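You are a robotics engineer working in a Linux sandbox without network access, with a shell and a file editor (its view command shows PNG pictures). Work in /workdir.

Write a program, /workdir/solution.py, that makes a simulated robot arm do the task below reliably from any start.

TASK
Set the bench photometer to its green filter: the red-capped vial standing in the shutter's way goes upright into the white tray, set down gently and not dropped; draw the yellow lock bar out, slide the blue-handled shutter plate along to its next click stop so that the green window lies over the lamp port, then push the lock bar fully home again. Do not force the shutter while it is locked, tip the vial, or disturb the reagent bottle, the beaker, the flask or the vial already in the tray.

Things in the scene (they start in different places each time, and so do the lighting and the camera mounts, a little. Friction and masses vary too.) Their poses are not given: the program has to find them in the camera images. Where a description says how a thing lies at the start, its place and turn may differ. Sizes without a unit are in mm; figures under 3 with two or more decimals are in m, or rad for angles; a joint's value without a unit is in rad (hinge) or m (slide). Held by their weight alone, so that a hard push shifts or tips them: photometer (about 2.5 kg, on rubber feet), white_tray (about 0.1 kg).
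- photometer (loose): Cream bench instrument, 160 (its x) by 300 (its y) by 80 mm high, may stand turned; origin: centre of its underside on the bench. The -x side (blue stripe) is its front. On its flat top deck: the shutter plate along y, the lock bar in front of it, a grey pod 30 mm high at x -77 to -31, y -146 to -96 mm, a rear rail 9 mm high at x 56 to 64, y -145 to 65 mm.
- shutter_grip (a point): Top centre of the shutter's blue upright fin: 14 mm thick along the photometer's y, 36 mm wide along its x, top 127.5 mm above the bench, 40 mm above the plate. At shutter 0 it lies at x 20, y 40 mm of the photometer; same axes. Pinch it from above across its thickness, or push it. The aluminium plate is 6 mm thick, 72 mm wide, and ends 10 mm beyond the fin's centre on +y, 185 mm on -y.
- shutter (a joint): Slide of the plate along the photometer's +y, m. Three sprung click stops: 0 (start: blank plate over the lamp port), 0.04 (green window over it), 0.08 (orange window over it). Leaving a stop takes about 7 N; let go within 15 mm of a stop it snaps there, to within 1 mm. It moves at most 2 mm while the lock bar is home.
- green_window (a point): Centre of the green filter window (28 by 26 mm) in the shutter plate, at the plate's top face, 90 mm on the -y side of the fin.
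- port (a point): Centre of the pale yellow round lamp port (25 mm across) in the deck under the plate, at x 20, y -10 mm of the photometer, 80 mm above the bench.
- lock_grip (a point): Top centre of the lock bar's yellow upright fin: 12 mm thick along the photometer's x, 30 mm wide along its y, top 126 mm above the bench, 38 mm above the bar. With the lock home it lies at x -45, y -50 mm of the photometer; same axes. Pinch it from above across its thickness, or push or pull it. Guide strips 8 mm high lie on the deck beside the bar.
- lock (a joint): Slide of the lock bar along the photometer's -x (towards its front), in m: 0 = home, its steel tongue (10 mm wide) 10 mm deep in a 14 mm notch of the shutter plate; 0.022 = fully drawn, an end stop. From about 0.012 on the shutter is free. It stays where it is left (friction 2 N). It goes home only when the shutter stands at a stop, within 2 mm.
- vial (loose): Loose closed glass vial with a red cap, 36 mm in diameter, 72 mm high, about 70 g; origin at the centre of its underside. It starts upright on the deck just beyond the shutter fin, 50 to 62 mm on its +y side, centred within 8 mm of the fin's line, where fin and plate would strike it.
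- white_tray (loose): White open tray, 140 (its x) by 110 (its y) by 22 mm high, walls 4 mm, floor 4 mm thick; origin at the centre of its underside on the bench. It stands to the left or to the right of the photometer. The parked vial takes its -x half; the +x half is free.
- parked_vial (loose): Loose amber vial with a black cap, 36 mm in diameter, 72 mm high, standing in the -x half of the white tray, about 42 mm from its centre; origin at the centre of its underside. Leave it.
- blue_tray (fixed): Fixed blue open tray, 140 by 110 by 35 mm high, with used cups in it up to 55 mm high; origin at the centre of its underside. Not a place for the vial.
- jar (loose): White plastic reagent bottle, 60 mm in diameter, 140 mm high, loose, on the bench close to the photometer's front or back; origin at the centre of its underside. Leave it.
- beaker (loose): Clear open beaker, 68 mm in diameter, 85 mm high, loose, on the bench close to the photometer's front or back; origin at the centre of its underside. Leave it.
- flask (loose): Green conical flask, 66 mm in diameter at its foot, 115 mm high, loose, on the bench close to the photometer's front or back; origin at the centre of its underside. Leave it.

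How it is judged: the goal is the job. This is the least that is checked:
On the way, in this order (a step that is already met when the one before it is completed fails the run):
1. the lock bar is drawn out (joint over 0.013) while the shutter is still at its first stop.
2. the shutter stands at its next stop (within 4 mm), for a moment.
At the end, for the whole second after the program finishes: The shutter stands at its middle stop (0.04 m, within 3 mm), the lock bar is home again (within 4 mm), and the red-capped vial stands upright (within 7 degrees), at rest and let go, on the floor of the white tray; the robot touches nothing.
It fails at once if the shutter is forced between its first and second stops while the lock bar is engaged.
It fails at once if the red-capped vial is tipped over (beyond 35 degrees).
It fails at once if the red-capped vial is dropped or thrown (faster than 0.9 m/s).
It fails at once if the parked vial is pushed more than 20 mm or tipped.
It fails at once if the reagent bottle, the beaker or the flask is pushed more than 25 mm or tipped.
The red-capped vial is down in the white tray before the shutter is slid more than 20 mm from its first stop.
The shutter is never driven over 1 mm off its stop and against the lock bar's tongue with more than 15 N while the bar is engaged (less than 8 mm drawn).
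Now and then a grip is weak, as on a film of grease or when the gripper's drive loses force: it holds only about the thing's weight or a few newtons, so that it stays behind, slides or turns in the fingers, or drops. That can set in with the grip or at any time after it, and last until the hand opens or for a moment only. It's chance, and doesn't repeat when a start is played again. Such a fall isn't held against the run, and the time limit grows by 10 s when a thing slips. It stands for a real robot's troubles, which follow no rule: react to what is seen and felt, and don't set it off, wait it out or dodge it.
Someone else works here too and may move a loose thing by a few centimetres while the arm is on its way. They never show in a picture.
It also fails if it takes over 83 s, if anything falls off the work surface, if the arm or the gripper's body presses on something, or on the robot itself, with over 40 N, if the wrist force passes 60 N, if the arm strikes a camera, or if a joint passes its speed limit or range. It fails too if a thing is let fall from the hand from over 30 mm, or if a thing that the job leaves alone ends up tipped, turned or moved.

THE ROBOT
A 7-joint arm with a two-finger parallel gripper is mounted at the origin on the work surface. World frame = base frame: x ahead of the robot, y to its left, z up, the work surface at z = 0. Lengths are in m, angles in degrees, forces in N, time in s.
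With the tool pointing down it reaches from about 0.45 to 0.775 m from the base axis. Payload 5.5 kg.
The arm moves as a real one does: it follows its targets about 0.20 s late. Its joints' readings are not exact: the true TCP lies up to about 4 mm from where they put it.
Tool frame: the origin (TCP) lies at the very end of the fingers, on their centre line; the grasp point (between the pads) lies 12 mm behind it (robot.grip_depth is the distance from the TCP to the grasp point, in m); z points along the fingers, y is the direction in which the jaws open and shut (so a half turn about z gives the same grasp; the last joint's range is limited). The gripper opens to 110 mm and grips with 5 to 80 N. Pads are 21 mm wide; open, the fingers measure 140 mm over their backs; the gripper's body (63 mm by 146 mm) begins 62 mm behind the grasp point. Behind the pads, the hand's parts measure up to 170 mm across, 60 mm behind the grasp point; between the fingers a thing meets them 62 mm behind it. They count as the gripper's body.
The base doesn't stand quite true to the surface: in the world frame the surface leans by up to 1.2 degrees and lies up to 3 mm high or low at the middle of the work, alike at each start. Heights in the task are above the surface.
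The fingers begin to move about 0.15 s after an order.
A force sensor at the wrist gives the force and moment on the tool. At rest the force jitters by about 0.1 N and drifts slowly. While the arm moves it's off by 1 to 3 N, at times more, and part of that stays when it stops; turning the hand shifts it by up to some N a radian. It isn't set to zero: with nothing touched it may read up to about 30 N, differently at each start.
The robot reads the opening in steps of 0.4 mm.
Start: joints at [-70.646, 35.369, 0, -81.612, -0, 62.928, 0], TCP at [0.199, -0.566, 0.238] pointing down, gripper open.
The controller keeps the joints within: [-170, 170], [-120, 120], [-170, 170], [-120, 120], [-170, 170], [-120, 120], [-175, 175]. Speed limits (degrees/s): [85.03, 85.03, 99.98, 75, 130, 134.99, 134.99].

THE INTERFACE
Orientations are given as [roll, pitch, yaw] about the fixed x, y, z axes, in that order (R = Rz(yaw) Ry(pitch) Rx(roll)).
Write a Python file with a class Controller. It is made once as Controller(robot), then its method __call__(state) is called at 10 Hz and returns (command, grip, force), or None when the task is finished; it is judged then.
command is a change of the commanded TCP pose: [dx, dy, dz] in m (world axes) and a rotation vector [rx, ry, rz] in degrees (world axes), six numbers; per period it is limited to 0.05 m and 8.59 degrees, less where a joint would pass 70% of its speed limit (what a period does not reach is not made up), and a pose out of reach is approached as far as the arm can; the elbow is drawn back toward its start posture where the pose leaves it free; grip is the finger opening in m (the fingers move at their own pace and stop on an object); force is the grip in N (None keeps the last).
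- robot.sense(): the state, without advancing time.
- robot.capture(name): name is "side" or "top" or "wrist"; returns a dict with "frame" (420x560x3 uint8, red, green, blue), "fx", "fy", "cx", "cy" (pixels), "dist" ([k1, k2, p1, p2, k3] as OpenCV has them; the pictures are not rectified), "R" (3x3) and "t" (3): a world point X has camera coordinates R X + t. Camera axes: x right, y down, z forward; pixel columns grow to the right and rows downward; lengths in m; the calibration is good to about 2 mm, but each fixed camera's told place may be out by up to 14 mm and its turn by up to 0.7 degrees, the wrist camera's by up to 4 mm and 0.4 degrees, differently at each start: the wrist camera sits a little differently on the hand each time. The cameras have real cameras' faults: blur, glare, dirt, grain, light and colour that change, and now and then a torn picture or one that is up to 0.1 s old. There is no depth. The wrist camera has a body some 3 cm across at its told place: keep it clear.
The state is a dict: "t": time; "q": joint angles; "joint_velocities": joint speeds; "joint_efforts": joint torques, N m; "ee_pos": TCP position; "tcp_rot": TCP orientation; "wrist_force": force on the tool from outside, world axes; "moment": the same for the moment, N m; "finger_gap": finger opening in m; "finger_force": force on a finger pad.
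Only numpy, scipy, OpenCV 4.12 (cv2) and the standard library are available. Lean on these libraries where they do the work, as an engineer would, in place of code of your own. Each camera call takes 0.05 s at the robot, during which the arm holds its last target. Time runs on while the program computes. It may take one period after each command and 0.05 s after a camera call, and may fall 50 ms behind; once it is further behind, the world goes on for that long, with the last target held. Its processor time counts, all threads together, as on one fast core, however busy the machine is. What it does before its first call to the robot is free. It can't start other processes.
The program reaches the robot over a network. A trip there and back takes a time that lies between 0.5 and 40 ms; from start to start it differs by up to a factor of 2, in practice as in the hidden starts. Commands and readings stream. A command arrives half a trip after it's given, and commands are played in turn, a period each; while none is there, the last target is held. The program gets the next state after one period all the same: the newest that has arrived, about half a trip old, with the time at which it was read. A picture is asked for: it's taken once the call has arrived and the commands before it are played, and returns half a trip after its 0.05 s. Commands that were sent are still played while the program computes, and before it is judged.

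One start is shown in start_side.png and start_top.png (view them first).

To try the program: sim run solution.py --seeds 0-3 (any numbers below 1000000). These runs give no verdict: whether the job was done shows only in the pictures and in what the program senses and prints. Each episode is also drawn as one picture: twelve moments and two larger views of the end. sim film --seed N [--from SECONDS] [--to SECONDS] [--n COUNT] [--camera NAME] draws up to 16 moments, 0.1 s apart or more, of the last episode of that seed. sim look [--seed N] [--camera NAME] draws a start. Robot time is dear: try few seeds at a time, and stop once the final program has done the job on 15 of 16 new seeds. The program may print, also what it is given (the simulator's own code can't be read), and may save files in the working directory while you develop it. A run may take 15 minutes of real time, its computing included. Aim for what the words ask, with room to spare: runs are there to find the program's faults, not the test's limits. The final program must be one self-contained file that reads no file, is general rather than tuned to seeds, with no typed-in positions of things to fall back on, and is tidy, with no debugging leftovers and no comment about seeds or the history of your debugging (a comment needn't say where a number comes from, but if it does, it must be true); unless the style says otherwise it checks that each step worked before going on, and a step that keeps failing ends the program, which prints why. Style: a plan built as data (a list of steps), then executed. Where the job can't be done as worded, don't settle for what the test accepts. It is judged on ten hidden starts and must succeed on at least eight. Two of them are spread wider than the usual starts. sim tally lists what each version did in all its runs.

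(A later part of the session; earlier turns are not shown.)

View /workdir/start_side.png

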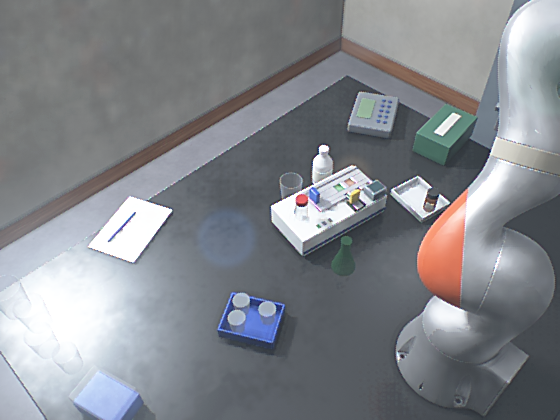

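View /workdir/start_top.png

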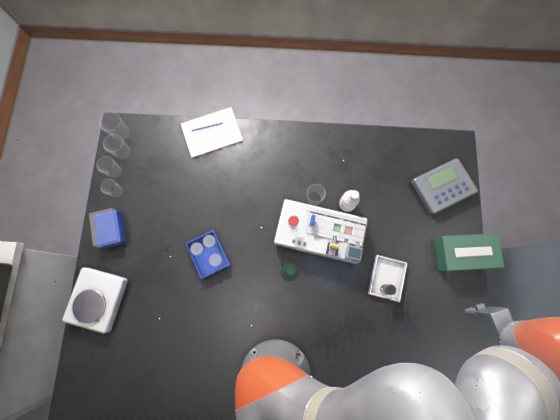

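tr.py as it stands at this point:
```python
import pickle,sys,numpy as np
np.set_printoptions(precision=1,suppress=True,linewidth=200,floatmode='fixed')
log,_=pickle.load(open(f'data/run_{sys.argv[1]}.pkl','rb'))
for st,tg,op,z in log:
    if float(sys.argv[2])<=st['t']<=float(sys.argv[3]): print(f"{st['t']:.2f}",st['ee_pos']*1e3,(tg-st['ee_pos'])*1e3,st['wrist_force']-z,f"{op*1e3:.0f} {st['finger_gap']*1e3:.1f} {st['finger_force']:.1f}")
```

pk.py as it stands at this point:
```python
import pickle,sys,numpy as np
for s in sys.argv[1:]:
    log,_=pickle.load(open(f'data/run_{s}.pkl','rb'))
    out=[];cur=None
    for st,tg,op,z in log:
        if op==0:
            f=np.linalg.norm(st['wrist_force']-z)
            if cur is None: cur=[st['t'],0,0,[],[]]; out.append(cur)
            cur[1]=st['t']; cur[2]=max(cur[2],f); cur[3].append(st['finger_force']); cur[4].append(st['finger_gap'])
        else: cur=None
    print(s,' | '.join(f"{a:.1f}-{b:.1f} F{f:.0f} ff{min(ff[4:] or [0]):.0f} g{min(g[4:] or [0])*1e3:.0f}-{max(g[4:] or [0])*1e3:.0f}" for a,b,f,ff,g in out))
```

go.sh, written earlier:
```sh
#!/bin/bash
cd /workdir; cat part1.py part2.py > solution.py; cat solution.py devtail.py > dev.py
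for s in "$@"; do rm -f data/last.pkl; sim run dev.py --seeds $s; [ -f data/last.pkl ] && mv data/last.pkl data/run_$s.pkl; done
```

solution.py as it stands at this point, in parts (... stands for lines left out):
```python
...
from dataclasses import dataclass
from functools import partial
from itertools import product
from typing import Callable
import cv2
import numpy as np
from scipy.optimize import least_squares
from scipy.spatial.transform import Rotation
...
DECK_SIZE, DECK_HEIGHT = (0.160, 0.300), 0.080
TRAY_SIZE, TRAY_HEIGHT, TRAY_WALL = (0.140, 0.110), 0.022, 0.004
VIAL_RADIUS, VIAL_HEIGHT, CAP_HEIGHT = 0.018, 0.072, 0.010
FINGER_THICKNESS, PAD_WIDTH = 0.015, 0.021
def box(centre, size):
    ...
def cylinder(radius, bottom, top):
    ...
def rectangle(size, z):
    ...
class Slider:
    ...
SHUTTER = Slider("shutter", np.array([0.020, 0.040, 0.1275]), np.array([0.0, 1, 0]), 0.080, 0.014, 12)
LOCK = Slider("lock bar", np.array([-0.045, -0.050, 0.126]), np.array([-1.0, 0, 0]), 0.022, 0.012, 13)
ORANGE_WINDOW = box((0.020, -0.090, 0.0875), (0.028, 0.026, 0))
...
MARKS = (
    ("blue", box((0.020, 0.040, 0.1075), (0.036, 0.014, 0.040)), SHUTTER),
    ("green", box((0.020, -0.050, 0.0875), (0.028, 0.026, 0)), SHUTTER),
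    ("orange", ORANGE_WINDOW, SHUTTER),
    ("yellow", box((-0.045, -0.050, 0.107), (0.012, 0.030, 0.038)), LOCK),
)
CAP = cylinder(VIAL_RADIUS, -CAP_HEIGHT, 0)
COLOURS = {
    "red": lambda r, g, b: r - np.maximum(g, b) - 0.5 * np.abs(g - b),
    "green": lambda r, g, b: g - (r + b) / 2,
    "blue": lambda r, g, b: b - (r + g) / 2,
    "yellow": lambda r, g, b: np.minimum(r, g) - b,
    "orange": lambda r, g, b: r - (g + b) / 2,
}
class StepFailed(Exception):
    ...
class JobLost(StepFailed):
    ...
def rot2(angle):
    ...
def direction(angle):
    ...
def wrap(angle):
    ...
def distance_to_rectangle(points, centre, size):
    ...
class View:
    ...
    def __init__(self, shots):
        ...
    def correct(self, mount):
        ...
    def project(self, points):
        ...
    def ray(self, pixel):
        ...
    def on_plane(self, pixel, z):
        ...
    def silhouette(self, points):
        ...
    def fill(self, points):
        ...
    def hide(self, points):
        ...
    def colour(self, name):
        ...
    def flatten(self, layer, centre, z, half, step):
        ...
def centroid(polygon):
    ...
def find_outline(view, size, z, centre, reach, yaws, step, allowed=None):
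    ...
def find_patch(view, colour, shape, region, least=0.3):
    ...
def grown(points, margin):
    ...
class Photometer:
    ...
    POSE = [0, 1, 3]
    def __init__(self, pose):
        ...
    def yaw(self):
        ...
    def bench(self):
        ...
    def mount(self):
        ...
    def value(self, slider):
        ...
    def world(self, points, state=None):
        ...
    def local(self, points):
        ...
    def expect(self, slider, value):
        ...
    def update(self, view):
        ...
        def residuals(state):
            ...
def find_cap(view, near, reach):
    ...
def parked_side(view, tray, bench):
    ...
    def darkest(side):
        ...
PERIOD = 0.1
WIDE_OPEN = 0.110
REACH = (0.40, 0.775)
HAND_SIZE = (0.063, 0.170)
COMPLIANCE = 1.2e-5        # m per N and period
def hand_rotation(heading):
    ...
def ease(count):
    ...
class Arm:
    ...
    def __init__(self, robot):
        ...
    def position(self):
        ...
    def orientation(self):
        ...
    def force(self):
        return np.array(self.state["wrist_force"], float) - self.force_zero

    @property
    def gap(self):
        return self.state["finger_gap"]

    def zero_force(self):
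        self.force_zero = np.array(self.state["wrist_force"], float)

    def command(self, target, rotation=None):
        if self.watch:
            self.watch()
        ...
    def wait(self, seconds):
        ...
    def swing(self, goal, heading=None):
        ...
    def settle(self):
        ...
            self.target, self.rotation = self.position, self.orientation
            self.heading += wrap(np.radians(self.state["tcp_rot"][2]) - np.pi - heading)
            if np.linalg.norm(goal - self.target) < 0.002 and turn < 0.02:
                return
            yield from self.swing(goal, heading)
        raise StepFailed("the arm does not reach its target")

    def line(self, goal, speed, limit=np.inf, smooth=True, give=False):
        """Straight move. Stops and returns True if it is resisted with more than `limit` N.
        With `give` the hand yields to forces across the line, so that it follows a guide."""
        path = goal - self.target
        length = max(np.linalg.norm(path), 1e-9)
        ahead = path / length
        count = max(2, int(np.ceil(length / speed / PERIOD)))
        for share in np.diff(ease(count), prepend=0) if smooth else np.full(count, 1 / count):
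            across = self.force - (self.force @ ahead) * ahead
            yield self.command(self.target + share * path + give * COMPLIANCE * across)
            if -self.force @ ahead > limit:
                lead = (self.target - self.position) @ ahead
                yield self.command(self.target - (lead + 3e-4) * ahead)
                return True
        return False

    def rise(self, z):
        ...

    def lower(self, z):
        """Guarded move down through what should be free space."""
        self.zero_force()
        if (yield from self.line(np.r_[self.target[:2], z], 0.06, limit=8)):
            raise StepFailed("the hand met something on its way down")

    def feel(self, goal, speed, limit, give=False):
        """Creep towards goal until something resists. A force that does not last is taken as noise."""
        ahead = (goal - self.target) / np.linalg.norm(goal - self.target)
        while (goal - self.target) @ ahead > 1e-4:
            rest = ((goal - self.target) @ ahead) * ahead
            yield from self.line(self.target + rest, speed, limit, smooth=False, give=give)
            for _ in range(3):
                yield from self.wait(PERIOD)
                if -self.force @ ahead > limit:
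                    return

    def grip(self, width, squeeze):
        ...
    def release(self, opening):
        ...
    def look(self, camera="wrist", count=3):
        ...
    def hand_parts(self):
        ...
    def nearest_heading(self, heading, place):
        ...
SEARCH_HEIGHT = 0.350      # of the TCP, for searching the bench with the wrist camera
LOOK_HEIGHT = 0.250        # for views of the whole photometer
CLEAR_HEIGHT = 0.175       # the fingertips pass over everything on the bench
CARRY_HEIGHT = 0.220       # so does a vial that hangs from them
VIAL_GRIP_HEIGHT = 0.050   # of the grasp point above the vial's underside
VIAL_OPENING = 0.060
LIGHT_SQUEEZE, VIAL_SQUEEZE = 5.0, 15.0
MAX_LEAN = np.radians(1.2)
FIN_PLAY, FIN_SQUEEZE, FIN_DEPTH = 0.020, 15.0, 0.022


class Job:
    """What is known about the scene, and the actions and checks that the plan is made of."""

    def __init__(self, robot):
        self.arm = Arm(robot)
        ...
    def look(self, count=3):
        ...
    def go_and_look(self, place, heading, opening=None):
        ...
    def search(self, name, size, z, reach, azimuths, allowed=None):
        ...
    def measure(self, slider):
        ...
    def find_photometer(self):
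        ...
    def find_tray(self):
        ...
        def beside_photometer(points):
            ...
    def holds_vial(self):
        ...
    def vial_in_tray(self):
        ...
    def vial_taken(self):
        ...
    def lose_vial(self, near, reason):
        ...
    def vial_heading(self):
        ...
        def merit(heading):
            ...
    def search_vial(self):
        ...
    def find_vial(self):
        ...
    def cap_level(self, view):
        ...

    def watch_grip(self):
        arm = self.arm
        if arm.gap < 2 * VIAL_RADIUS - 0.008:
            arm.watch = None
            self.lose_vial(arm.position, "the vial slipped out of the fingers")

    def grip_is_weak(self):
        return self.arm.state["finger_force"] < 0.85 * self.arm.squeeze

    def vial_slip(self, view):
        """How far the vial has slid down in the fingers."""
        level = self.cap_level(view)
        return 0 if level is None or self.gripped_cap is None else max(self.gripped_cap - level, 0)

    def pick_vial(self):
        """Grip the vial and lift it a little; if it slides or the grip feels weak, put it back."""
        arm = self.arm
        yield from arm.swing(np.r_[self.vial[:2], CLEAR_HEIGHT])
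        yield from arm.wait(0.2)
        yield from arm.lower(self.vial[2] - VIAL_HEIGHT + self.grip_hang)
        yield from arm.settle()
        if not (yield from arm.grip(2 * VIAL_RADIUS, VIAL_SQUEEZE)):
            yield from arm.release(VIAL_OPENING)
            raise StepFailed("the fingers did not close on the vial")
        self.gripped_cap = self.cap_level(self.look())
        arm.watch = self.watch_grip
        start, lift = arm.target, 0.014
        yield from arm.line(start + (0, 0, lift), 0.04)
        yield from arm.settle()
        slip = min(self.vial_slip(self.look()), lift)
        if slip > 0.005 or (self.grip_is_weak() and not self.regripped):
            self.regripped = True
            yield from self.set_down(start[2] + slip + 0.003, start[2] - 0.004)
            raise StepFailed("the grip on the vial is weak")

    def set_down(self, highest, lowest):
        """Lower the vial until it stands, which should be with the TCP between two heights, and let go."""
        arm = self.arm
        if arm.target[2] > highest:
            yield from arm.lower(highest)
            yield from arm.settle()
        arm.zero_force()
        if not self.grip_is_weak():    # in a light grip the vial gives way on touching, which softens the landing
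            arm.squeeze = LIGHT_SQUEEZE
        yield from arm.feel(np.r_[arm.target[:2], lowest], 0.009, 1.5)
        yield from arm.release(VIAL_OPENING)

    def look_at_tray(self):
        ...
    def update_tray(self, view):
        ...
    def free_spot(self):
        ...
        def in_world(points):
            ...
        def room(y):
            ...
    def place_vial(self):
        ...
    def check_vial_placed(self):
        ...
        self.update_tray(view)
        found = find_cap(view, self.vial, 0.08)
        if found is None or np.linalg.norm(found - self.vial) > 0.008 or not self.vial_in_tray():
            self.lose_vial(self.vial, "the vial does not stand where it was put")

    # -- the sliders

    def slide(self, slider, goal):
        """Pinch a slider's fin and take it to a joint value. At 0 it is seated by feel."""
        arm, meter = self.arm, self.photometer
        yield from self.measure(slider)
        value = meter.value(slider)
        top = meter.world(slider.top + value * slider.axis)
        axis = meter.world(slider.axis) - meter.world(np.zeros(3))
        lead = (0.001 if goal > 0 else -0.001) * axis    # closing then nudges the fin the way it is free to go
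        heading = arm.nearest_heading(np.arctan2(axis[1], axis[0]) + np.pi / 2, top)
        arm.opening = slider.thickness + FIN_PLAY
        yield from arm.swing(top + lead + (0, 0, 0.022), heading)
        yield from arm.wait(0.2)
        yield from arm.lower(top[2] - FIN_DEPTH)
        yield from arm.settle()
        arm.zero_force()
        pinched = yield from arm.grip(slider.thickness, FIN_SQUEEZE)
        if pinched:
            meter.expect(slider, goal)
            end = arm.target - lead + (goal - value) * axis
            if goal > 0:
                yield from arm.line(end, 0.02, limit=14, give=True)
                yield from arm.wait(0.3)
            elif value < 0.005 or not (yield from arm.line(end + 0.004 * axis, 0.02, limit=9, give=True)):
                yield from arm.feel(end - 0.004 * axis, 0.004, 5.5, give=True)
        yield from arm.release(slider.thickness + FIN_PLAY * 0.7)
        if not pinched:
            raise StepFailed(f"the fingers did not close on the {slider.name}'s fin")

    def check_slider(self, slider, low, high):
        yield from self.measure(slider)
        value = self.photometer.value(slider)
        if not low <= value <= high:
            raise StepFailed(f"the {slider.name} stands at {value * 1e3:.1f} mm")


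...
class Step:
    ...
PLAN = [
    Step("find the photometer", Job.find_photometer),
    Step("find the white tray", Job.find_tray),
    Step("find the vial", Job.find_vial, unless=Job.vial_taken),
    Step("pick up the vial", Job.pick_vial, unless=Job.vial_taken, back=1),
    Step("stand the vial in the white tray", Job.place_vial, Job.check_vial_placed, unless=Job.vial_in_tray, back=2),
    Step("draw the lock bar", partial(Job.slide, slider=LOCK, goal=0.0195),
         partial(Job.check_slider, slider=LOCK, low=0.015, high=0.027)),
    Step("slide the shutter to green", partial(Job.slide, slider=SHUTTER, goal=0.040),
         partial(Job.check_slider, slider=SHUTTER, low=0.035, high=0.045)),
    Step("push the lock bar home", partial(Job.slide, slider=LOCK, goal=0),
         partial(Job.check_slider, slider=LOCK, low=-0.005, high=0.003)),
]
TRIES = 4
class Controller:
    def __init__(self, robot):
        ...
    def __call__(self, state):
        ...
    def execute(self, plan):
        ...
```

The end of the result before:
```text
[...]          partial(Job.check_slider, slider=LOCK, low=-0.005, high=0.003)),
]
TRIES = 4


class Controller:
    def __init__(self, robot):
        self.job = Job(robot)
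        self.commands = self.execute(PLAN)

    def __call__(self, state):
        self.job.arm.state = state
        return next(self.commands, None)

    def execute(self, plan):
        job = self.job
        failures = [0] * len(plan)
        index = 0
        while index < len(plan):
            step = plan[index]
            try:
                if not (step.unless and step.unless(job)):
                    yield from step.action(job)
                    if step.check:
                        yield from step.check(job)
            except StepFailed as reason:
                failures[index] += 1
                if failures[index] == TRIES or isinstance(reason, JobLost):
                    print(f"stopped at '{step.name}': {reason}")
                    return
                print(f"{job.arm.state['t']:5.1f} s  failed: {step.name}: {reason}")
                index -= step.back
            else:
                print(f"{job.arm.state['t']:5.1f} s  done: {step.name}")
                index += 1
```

```bash
cd /workdir; python3 tr.py 41 46.3 49.6; echo; python3 tr.py 41 64 67.5; python3 pk.py 41
```

View /workdir/pics/film_21_41.png

```text
46.34 [547.1 128.4 107.0] [ 0.0  0.0 -0.0] [ 0.1 -0.0 -0.2] 0 19.1 0.0
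46.44 [547.1 128.4 107.0] [-0.0  0.0  0.0] [ 0.1  0.0 -0.1] 0 16.0 0.0
46.54 [547.0 128.5 107.0] [ 0.1 -0.1 -0.0] [-1.6  1.4  0.9] 0 14.0 15.0
46.64 [547.0 128.5 107.0] [ 0.1 -0.1 -0.0] [-1.7  1.3  0.8] 0 14.0 15.0
46.74 [547.0 128.5 107.0] [ 0.1 -0.1  0.0] [-1.5  1.2  1.0] 0 14.0 15.0
46.84 [547.0 128.5 107.0] [-0.1  0.1  0.0] [-1.5  1.3  0.8] 0 14.0 15.0
46.94 [547.0 128.5 107.0] [-0.7  0.7  0.0] [-1.6  1.2  0.9] 0 14.0 15.0
47.04 [547.0 128.5 107.0] [-1.6  1.6  0.0] [-1.0  0.2  0.3] 0 14.0 15.0
47.14 [546.8 128.7 107.0] [-2.6  2.6  0.0] [ 0.4 -0.7 -0.5] 0 14.0 15.0
47.24 [546.4 129.1 107.0] [-3.6  3.6 -0.0] [ 2.6 -2.7 -2.3] 0 14.0 15.0
47.34 [545.8 129.7 107.0] [-4.6  4.7 -0.1] [ 5.8 -5.0 -4.3] 0 14.0 15.0
47.44 [544.8 130.7 107.0] [-5.4  5.5 -0.1] [ 5.9 -5.6 -5.1] 0 14.0 15.0
47.54 [543.5 132.0 107.0] [-6.0  6.1 -0.1] [ 5.7 -5.5 -4.3] 0 14.0 15.0
47.64 [541.9 133.6 107.0] [-6.5  6.6 -0.1] [ 5.9 -5.5 -4.3] 0 14.0 15.0
47.74 [540.2 135.3 106.9] [-6.8  6.9 -0.1] [ 5.2 -5.5 -3.8] 0 14.0 15.0
47.84 [538.4 137.2 106.9] [-7.0  7.1 -0.2] [ 5.3 -5.4 -3.8] 0 14.0 15.0
47.94 [536.5 139.2 106.9] [-7.1  7.1 -0.2] [ 5.5 -5.7 -3.7] 0 14.0 15.0
48.04 [534.5 141.2 106.8] [-7.0  7.0 -0.2] [ 5.7 -5.8 -3.5] 0 14.0 15.0
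48.14 [532.4 143.2 106.8] [-6.8  6.8 -0.2] [ 5.6 -5.6 -3.1] 0 14.0 15.0
48.24 [530.5 145.2 106.7] [-6.4  6.5 -0.1] [ 5.4 -5.6 -3.0] 0 14.0 15.0
48.34 [528.5 147.2 106.7] [-5.9  6.0 -0.1] [ 5.9 -5.6 -2.5] 0 14.0 15.0
48.44 [526.7 149.0 106.7] [-5.3  5.3 -0.1] [ 5.7 -5.5 -2.8] 0 14.0 15.0
48.54 [525.1 150.7 106.6] [-4.6  4.6 -0.1] [ 5.5 -5.7 -2.7] 0 14.0 15.0
48.64 [523.6 152.2 106.6] [-3.7  3.7 -0.1] [ 5.5 -5.5 -2.6] 0 14.0 15.0
48.74 [522.4 153.4 106.6] [-2.6  2.6 -0.2] [ 5.7 -5.5 -2.8] 0 14.0 15.0
48.84 [521.4 154.4 106.6] [-1.7  1.7 -0.1] [ 5.2 -5.7 -1.8] 0 14.0 15.0
48.94 [520.8 155.0 106.5] [-1.0  1.0 -0.1] [ 5.4 -6.0 -1.7] 0 14.0 15.0
49.04 [520.4 155.4 106.5] [-0.7  0.7 -0.1] [ 5.1 -6.0 -1.3] 0 14.0 15.0
49.14 [520.3 155.5 106.5] [-0.5  0.5 -0.1] [ 5.0 -6.0 -0.7] 28 14.0 15.0
49.24 [520.2 155.6 106.5] [-0.5  0.4 -0.1] [ 5.4 -5.8 -0.8] 28 14.0 15.0
49.34 [520.2 155.6 106.5] [-0.4  0.4 -0.1] [ 2.7 -3.5 -0.2] 28 14.8 1.8
49.44 [520.0 155.9 106.5] [-0.2  0.2  5.0] [ 2.7 -2.6  1.3] 28 26.1 1.8
49.54 [520.0 155.8 106.5] [-0.3  0.2 17.7] [ 3.4 -3.2  0.1] 28 27.7 2.2

64.08 [512.6 163.8 107.1] [ 0.0  0.0 -0.0] [-0.1 -0.3  0.2] 13 23.0 0.0
64.18 [512.6 163.8 107.1] [ 0.0  0.0 -0.0] [-0.0 -0.3  0.4] 0 19.1 0.0
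64.28 [512.6 163.8 107.1] [ 0.0 -0.0 -0.0] [-0.0 -0.1  0.3] 0 16.0 0.0
64.38 [512.6 163.8 107.1] [-0.0  0.0 -0.0] [-0.1 -0.5  0.3] 0 14.0 15.0
64.48 [512.6 163.8 107.1] [-0.0  0.0 -0.0] [ 0.3 -0.6  0.3] 0 14.0 15.0
64.58 [512.6 163.8 107.1] [-0.0  0.0 -0.0] [ 0.1 -0.6  0.2] 0 14.0 15.0
64.68 [512.6 163.8 107.1] [-0.2  0.3 -0.0] [ 0.3 -0.8  0.4] 0 14.0 15.0
64.78 [512.6 163.8 107.1] [-0.8  0.8 -0.0] [ 0.1 -0.7  0.5] 0 14.0 15.0
64.88 [512.6 163.8 107.1] [-1.7  1.8 -0.0] [ 1.1 -1.4 -0.3] 0 14.0 15.0
64.98 [512.4 163.9 107.1] [-2.8  2.9 -0.0] [ 2.5 -3.1 -1.3] 0 14.0 15.0
65.08 [512.0 164.4 107.2] [-3.9  3.9 -0.1] [ 4.8 -5.2 -2.4] 0 14.0 15.0
65.18 [511.3 165.1 107.1] [-4.8  4.9 -0.1] [ 5.9 -6.0 -3.3] 0 14.0 15.0
65.28 [510.2 166.2 107.1] [-5.5  5.7 -0.1] [ 5.9 -5.9 -3.6] 0 14.0 15.0
65.38 [508.8 167.6 107.1] [-6.1  6.3 -0.1] [ 5.5 -6.7 -3.5] 0 14.0 15.0
65.48 [507.2 169.1 107.1] [-6.6  6.8 -0.1] [ 5.4 -6.8 -3.3] 0 14.0 15.0
65.58 [505.5 170.9 107.0] [-6.8  7.0 -0.1] [ 5.2 -7.0 -3.0] 0 14.0 15.0
65.68 [503.6 172.8 107.0] [-7.0  7.2 -0.1] [ 5.0 -7.6 -2.7] 0 14.0 15.0
65.78 [501.6 174.8 107.0] [-6.9  7.1 -0.1] [ 3.2 -6.5 -2.4] 0 14.0 15.0
65.88 [499.5 176.9 106.9] [-6.6  6.9 -0.1] [ 2.1 -5.3 -1.3] 0 14.0 15.0
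65.98 [497.2 179.1 106.9] [-6.1  6.4  0.0] [-1.9 -1.1  0.9] 0 14.0 15.0
66.08 [495.0 181.3 106.8] [-5.4  5.6  0.1] [-4.1  0.7  1.8] 0 14.0 15.0
66.18 [493.2 183.1 106.8] [-4.8  5.0  0.1] [-3.9  0.6  0.8] 0 14.0 15.0
66.28 [491.4 184.8 106.8] [-4.0  4.2  0.1] [-4.2  1.0  0.2] 0 14.0 15.0
66.38 [489.9 186.4 106.8] [-3.0  3.3  0.1] [-3.8  1.0 -0.8] 0 14.0 15.0
66.48 [488.6 187.6 106.8] [-2.0  2.2  0.1] [-3.9  1.2 -1.7] 0 14.0 15.0
66.58 [487.6 188.6 106.8] [-1.0  1.2  0.1] [-3.9  1.7 -2.5] 0 14.0 15.0
66.68 [486.9 189.3 106.8] [-0.3  0.5  0.1] [-3.7  1.6 -2.5] 0 14.0 15.0
66.78 [486.5 189.7 106.8] [0.1 0.2 0.1] [-3.7  1.8 -2.2] 0 14.0 15.0
66.88 [486.3 189.8 106.8] [0.3 0.0 0.1] [-3.9  1.8 -2.5] 28 14.0 15.0
66.98 [486.3 189.9 106.8] [ 0.3 -0.1  0.1] [-3.6  1.9 -2.5] 28 14.0 15.0
67.08 [486.3 189.9 106.8] [ 0.4 -0.1  0.1] [-3.1  1.4 -2.1] 28 14.8 1.6
67.18 [486.6 189.8 106.9] [0.0 0.0 5.1] [ 0.0 -0.8 -0.2] 28 26.1 0.0
67.28 [486.6 189.8 106.9] [ 0.0  0.0 17.6] [ 0.1 -0.4 -0.5] 28 27.7 0.0
67.38 [486.6 189.8 108.3] [ 0.1  0.0 32.7] [-0.0 -0.6 -1.2] 28 28.1 0.0
67.48 [486.5 189.8 113.5] [ 0.1  0.0 43.8] [ 0.3  0.1 -1.5] 28 28.1 0.0
41 13.5-23.6 F10 ff5 g36-36 | 31.6-32.0 F1 ff0 g41-41 | 36.9-38.6 F4 ff15 g12-12 | 46.3-49.0 F10 ff15 g14-14 | 55.4-57.9 F9 ff15 g14-14 | 64.2-66.8 F10 ff15 g14-14 | 74.4-77.4 F12 ff15 g12-12
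```

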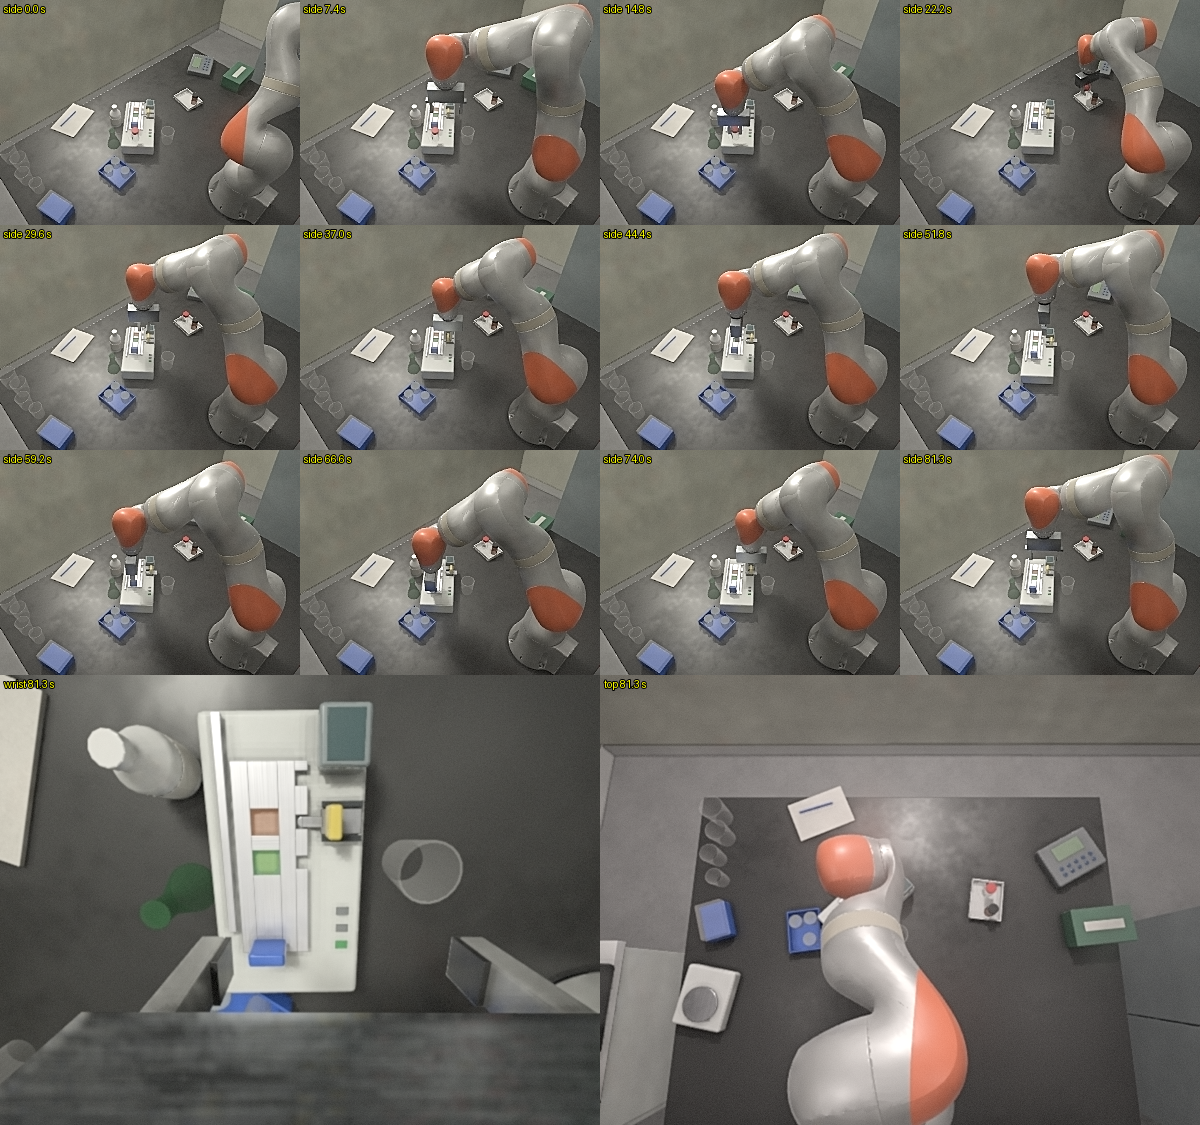

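```bash
cd /workdir; python3 - <<'E'
s=open('part2.py').read()
def rep(a,b):
    global s
    assert s.count(a)==1,a
    s=s.replace(a,b)
rep('''smooth=True, give=False):''','''smooth=True, press=None):''')
rep('''        With `give` the hand yields to forces across the line, so that it follows a guide."""''','''        With `press` the hand bears down with that many N and yields sideways, so that it follows a guide."""''')
rep('''            across = self.force - (self.force @ ahead) * ahead
            yield self.command(self.target + share * path + give * COMPLIANCE * across)
''','''            give = np.zeros(3) if press is None else self.give(press, ahead)
            yield self.command(self.target + share * path + give)
''')
rep('''    def line(''','''    def give(self, press, ahead):
        """Small step across `ahead` that takes the force towards `press` N down and none sideways."""
        error = self.force - (0, 0, press)
        return COMPLIANCE * (error - (error @ ahead) * ahead)

    def bear_down(self, press, ahead):
        for _ in range(6):
            yield self.command(self.target + self.give(press, ahead))

    def line(''')
rep("limit, give=False):","limit, press=None):")
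rep("smooth=False, give=give)","smooth=False, press=press)")
rep("FIN_PLAY, FIN_SQUEEZE, FIN_DEPTH = 0.020, 15.0, 0.022\n","FIN_PLAY, FIN_SQUEEZE, FIN_DEPTH = 0.020, 25.0, 0.020\nFIN_PRESS = 15.0           # without it the click stop can hold more than the photometer's feet do\n")
i=s.index("        arm.zero_force()\n        pinched"); j=s.index("    def check_slider")
s=s[:i]+'''        yield from self.pinch(slider, axis)
        meter.expect(slider, goal)
        end = arm.target - lead + (goal - value) * axis
        if goal > 0:
            yield from arm.line(end, 0.02, limit=14, press=FIN_PRESS)
            yield from arm.wait(0.3)
        elif value < 0.005 or not (yield from arm.line(end + 0.004 * axis, 0.02, limit=9, press=FIN_PRESS)):
            yield from arm.feel(end - 0.004 * axis, 0.004, 5.5, press=FIN_PRESS)
        yield from arm.release(slider.thickness + FIN_PLAY)

'''+s[j:]
rep('''    def slide(self''','''    def pinch(self, slider, axis):
        """Close on the fin and bear down on it; a grip that feels weak is taken anew."""
        arm = self.arm
        arm.zero_force()
        for _ in range(3):
            if (yield from arm.grip(slider.thickness, FIN_SQUEEZE)):
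                yield from arm.bear_down(FIN_PRESS, axis)
                if not self.grip_is_weak():
                    return
            yield from arm.release(slider.thickness + FIN_PLAY)
        raise StepFailed(f"the fingers get no hold on the {slider.name}'s fin")

    def slide(self''')
rep('''    def grip_is_weak(self):
        return self.arm.state["finger_force"] < 0.85 * self.arm.squeeze

''','')
s=s.replace("self.grip_is_weak()","arm.grip_is_weak")
rep('''    def zero_force''','''    @property
    def grip_is_weak(self):
        return self.state["finger_force"] < 0.85 * self.squeeze

    def zero_force''')
open('part2.py','w').write(s)
E
./go.sh 41; python3 pk.py 41; python3 tr.py 41 29 47 | awk '$(NF-2)==0'
```

```text
seed 41: ran (73.34 s, 0.3 s of it while the program computed)
  peaks (forces smoothed over 0.04 s; joint_speed as a share of its limit): {'wrist_N': 23.39, 'joint_speed': 0.53}
  printed:
      dbg meter 2 [563.5  85.1   0.7 783.6   0.    0. ]
      dbg meter 2 [562.8  84.3   0.9 783.3   0.1   0. ]
      6.0 s  done: find the photometer
      6.0 s  done: find the white tray
      7.5 s  done: find the vial
      dbg vial_slip (0.0, 14.9)
     11.6 s  done: pick up the vial
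      dbg vial_slip (np.float64(3.0), 14.9)
      dbg update_tray [ 0.5507 -0.2936 -0.1222]
      dbg vial_slip (np.float64(1.5), 14.9)
      dbg release z 27.6 [-1.8  0.6 10.6]
      dbg update_tray [ 0.5504 -0.2966 -0.1222]
     38.4 s  done: stand the vial in the white tray
      dbg meter 2 [563.   84.    0.8 782.6   0.2   0.1]
      dbg release z 107.2 [ 1.5  1.4 12.8]
      dbg meter 2 [562.6  84.    0.9 781.9   0.2  19.8]
     49.9 s  done: draw the lock bar
      dbg meter 2 [562.7  84.2   1.  781.    0.3  19.9]
      dbg release z 107.2 [-3.3  2.3 14.1]
      dbg meter 2 [562.6  84.    1.1 780.5  40.8  19.6]
     60.9 s  done: slide the shutter to green
      dbg meter 2 [562.6  83.8   1.4 779.9  41.1  19.4]
      dbg release z 108.3 [-6.9 -4.5 19.7]
      dbg meter 2 [562.5  83.8   1.5 779.1  41.3   0.8]
     71.7 s  done: push the lock bar home
seed 41 drawn, picture: /workdir/pics/film_22_41.png
1 run
41 10.1-35.4 F11 ff5 g36-36 | 45.4-47.7 F16 ff25 g12-12 | 55.2-58.5 F22 ff25 g14-14 | 66.2-69.5 F23 ff25 g12-12
29.05 [ 580.6 -297.4   34.3] [-0.1  0.1  0.3] [-1.5  0.9 10.5] 0 35.9 5.0
29.15 [ 580.7 -297.4   33.7] [-0.2  0.1  0.9] [-0.7  1.0  9.8] 0 35.9 5.0
29.25 [ 580.7 -297.4   33.6] [-0.2  0.1  1.0] [ 0.4 -0.1  0.6] 0 35.9 5.0
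29.35 [ 580.5 -297.3   34.0] [-0.0  0.0  0.6] [ 0.1 -0.2 -0.3] 0 35.9 5.0
29.45 [ 580.5 -297.3   34.4] [-0.0  0.0 -0.6] [-0.1 -0.1 -0.0] 0 35.9 5.0
29.55 [ 580.6 -297.3   34.5] [-0.0  0.0 -1.5] [ 0.1 -0.0  0.0] 0 35.9 5.0
29.65 [ 580.6 -297.3   34.4] [-0.0  0.0 -2.2] [ 0.2 -0.3 -0.1] 0 35.9 5.0
29.75 [ 580.5 -297.3   33.9] [-0.0  0.0 -2.5] [ 0.1 -0.1 -0.2] 0 35.9 5.0
29.85 [ 580.6 -297.4   33.4] [-0.1  0.1  0.3] [-1.1  0.6 10.5] 0 35.9 5.0
29.95 [ 580.7 -297.4   32.8] [-0.2  0.1  0.9] [-0.4  0.8  9.5] 0 35.9 5.0
30.05 [ 580.7 -297.4   32.8] [-0.2  0.1  1.0] [ 0.4 -0.3  0.7] 0 35.9 5.0
30.15 [ 580.5 -297.3   33.1] [-0.0  0.0  0.6] [-0.0 -0.1 -0.2] 0 35.9 5.0
30.25 [ 580.5 -297.3   33.5] [-0.0  0.0 -0.6] [ 0.2  0.0 -0.1] 0 35.9 5.0
30.35 [ 580.5 -297.3   33.6] [ 0.0  0.0 -1.5] [ 0.2  0.1 -0.2] 0 35.9 5.0
30.45 [ 580.6 -297.3   33.5] [-0.0  0.0 -2.2] [ 0.1 -0.1 -0.1] 0 35.9 5.0
30.55 [ 580.5 -297.3   33.0] [-0.0  0.0 -2.5] [0.3 0.1 0.1] 0 35.9 5.0
30.65 [ 580.6 -297.4   32.6] [-0.1  0.1  0.3] [-1.3  1.0 10.7] 0 35.9 5.0
30.75 [ 580.8 -297.4   31.9] [-0.2  0.1  0.9] [-0.7  0.8 10.0] 0 35.9 5.0
30.85 [ 580.7 -297.4   31.9] [-0.2  0.1  1.0] [0.2 0.0 0.8] 0 35.9 5.0
30.95 [ 580.5 -297.3   32.3] [-0.0  0.0  0.6] [-0.0 -0.1  0.2] 0 35.9 5.0
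31.05 [ 580.5 -297.3   32.6] [-0.0  0.0 -0.6] [-0.1 -0.1  0.0] 0 35.9 5.0
31.15 [ 580.5 -297.3   32.8] [-0.0  0.0 -1.5] [-0.1 -0.1  0.3] 0 35.9 5.0
31.25 [ 580.5 -297.3   32.6] [-0.0  0.0 -2.2] [-0.0 -0.1  0.0] 0 35.9 5.0
31.35 [ 580.5 -297.3   32.1] [-0.0  0.0 -2.5] [ 0.0 -0.3 -0.0] 0 35.9 5.0
31.45 [ 580.6 -297.3   31.7] [-0.1  0.1  0.3] [-1.4  0.6 10.1] 0 35.9 5.0
31.55 [ 580.8 -297.4   31.1] [-0.2  0.1  0.9] [-1.0  0.9  9.5] 0 35.9 5.0
31.65 [ 580.7 -297.4   31.0] [-0.2  0.1  0.9] [ 0.4 -0.3  0.8] 0 35.9 5.0
31.75 [ 580.5 -297.3   31.4] [-0.0  0.0  0.6] [-0.0 -0.2 -0.1] 0 35.9 5.0
31.85 [ 580.5 -297.3   31.8] [-0.0  0.0 -0.6] [-0.1 -0.2 -0.0] 0 35.9 5.0
31.95 [ 580.5 -297.3   31.9] [ 0.0  0.0 -1.5] [-0.2 -0.3  0.1] 0 35.9 5.0
32.05 [ 580.6 -297.3   31.8] [-0.0  0.0 -2.1] [-0.2  0.0 -0.1] 0 35.9 5.0
32.15 [ 580.5 -297.3   31.3] [-0.0  0.0 -2.4] [-0.1 -0.4  0.2] 0 35.9 5.0
32.25 [ 580.7 -297.3   30.8] [-0.1  0.1  0.3] [-1.2  0.1  9.9] 0 35.9 5.0
32.35 [ 580.8 -297.4   30.2] [-0.2  0.1  0.9] [-0.5  0.5  9.8] 0 35.9 5.0
32.45 [ 580.7 -297.4   30.2] [-0.2  0.1  0.9] [ 0.2 -0.5  0.7] 0 35.9 5.0
32.55 [ 580.5 -297.3   30.6] [-0.0  0.0  0.6] [ 0.0 -0.4 -0.1] 0 35.9 5.0
32.65 [ 580.5 -297.3   30.9] [-0.0  0.0 -0.5] [-0.0 -0.2 -0.1] 0 35.9 5.0
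32.75 [ 580.5 -297.3   31.1] [-0.0  0.0 -1.5] [-0.1 -0.2 -0.2] 0 35.9 5.0
32.85 [ 580.5 -297.3   30.9] [-0.0  0.0 -2.1] [-0.1 -0.1 -0.0] 0 35.9 5.0
32.95 [ 580.5 -297.3   30.4] [-0.0  0.0 -2.4] [ 0.1 -0.2  0.2] 0 35.9 5.0
33.05 [ 580.6 -297.4   30.0] [-0.1  0.1  0.3] [-1.5  0.8 10.6] 0 35.9 5.0
33.15 [ 580.7 -297.4   29.4] [-0.2  0.1  0.9] [-0.6  0.8  9.8] 0 35.9 5.0
33.25 [ 580.7 -297.3   29.4] [-0.2  0.1  0.9] [ 0.1 -0.3  1.0] 0 35.9 5.0
33.35 [ 580.5 -297.3   29.7] [-0.0  0.0  0.6] [ 0.1 -0.3 -0.0] 0 35.9 5.0
33.45 [ 580.5 -297.3   30.1] [ 0.0  0.0 -0.5] [ 0.2 -0.1  0.1] 0 35.9 5.0
33.55 [ 580.5 -297.3   30.2] [-0.0  0.0 -1.5] [-0.0 -0.2 -0.0] 0 35.9 5.0
33.65 [ 580.5 -297.3   30.1] [-0.0  0.0 -2.1] [-0.2 -0.2  0.1] 0 35.9 5.0
33.75 [ 580.5 -297.3   29.6] [-0.0  0.0 -2.4] [ 0.0 -0.1 -0.1] 0 35.9 5.0
33.85 [ 580.6 -297.4   29.2] [-0.1  0.1  0.3] [-1.4  0.6 10.6] 0 35.9 5.0
33.95 [ 580.7 -297.4   28.6] [-0.2  0.1  0.9] [-0.6  0.6  9.7] 0 35.9 5.0
34.05 [ 580.7 -297.4   28.6] [-0.2  0.1  0.9] [ 0.4 -0.1  1.0] 0 35.9 5.0
34.15 [ 580.5 -297.3   28.9] [-0.0  0.0  0.6] [-0.1 -0.0 -0.1] 0 35.9 5.0
34.25 [ 580.5 -297.3   29.3] [-0.0  0.0 -0.5] [ 0.0 -0.1 -0.1] 0 35.9 5.0
34.35 [ 580.5 -297.3   29.4] [-0.0  0.0 -1.4] [-0.1 -0.3 -0.2] 0 35.9 5.0
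34.45 [ 580.6 -297.3   29.3] [-0.0  0.0 -2.0] [-0.0 -0.3 -0.0] 0 35.9 5.0
34.55 [ 580.5 -297.3   28.8] [-0.0  0.0 -2.3] [-0.0 -0.1 -0.1] 0 35.9 5.0
34.65 [ 580.6 -297.4   28.4] [-0.1  0.1  0.3] [-1.4  0.6 10.3] 0 35.9 5.0
34.75 [ 580.8 -297.4   27.8] [-0.2  0.1  0.8] [-0.7  0.4  9.8] 0 35.9 5.0
34.85 [ 580.7 -297.4   27.8] [-0.2  0.1  0.9] [ 0.2 -0.3  0.9] 0 35.9 5.0
34.95 [ 580.5 -297.3   28.2] [-0.0  0.0  0.5] [ 0.2 -0.2  0.0] 0 35.9 5.0
35.05 [ 580.5 -297.3   28.5] [-0.0  0.0 -0.5] [ 0.2 -0.0 -0.4] 0 35.9 5.0
35.15 [ 580.5 -297.3   28.6] [-0.0  0.0 -1.4] [ 0.3 -0.0 -0.2] 0 35.9 5.0
35.25 [ 580.6 -297.3   28.5] [-0.0  0.0 -2.0] [ 0.1 -0.3 -0.1] 0 35.9 5.0
35.35 [ 580.5 -297.3   28.0] [-0.0  0.0 -1.5] [-0.3 -0.2 -0.3] 0 35.9 5.0
45.40 [564.9  17.7 107.7] [-0.0 -0.0 -0.0] [-0.3  0.0  0.1] 0 17.2 0.0
45.50 [564.9  17.6 107.7] [ 0.0  0.0 -0.0] [-2.1 -1.6  1.4] 0 14.0 1.0
45.60 [564.9  17.6 107.7] [ 0.0  0.0 -0.0] [-1.5 -1.0  1.2] 0 12.1 25.0
45.70 [564.9  17.6 107.7] [ 0.0  0.0 -0.0] [-1.4 -0.8  1.4] 0 12.1 25.0
45.80 [564.8  17.6 107.7] [ 0.1  0.0 -0.0] [-1.4 -1.0  1.2] 0 12.1 25.0
45.90 [564.9  17.6 107.7] [ 0.0  0.1 -0.2] [-1.6 -1.0  1.1] 0 12.1 25.0
46.00 [564.8  17.6 107.7] [ 0.1  0.0 -0.4] [-1.6 -1.0  1.2] 0 12.1 25.0
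46.10 [564.9  17.6 107.7] [ 0.0  0.0 -0.5] [-2.0 -0.9  2.9] 0 12.1 25.0
46.20 [564.9  17.6 107.6] [-0.0  0.1 -0.5] [-2.3 -0.7  5.8] 0 12.1 25.0
46.30 [564.9  17.7 107.6] [-0.1  0.0 -0.6] [-2.5 -0.3  8.9] 0 12.1 25.0
46.40 [565.0  17.7 107.5] [-0.1  0.0 -0.6] [-2.8 -0.1 11.8] 0 12.1 25.0
46.50 [565.0  17.7 107.5] [-0.6 -0.4 -0.5] [-3.2  0.2 14.0] 0 12.1 25.0
46.60 [565.0  17.7 107.4] [-1.6 -1.4 -0.5] [-3.3  0.4 15.5] 0 12.1 25.0
46.70 [565.0  17.7 107.4] [-3.1 -2.8 -0.5] [-2.2  1.5 15.5] 0 12.1 25.0
46.80 [564.8  17.4 107.5] [-4.6 -4.3 -0.5] [ 0.2  3.1 13.5] 0 12.1 25.0
46.90 [563.9  16.6 107.5] [-5.7 -5.3 -0.5] [ 0.7  2.4 13.3] 0 12.1 25.0
47.00 [562.7  15.3 107.4] [-6.4 -6.0 -0.5] [ 1.2  1.9 12.3] 0 12.1 25.0
```

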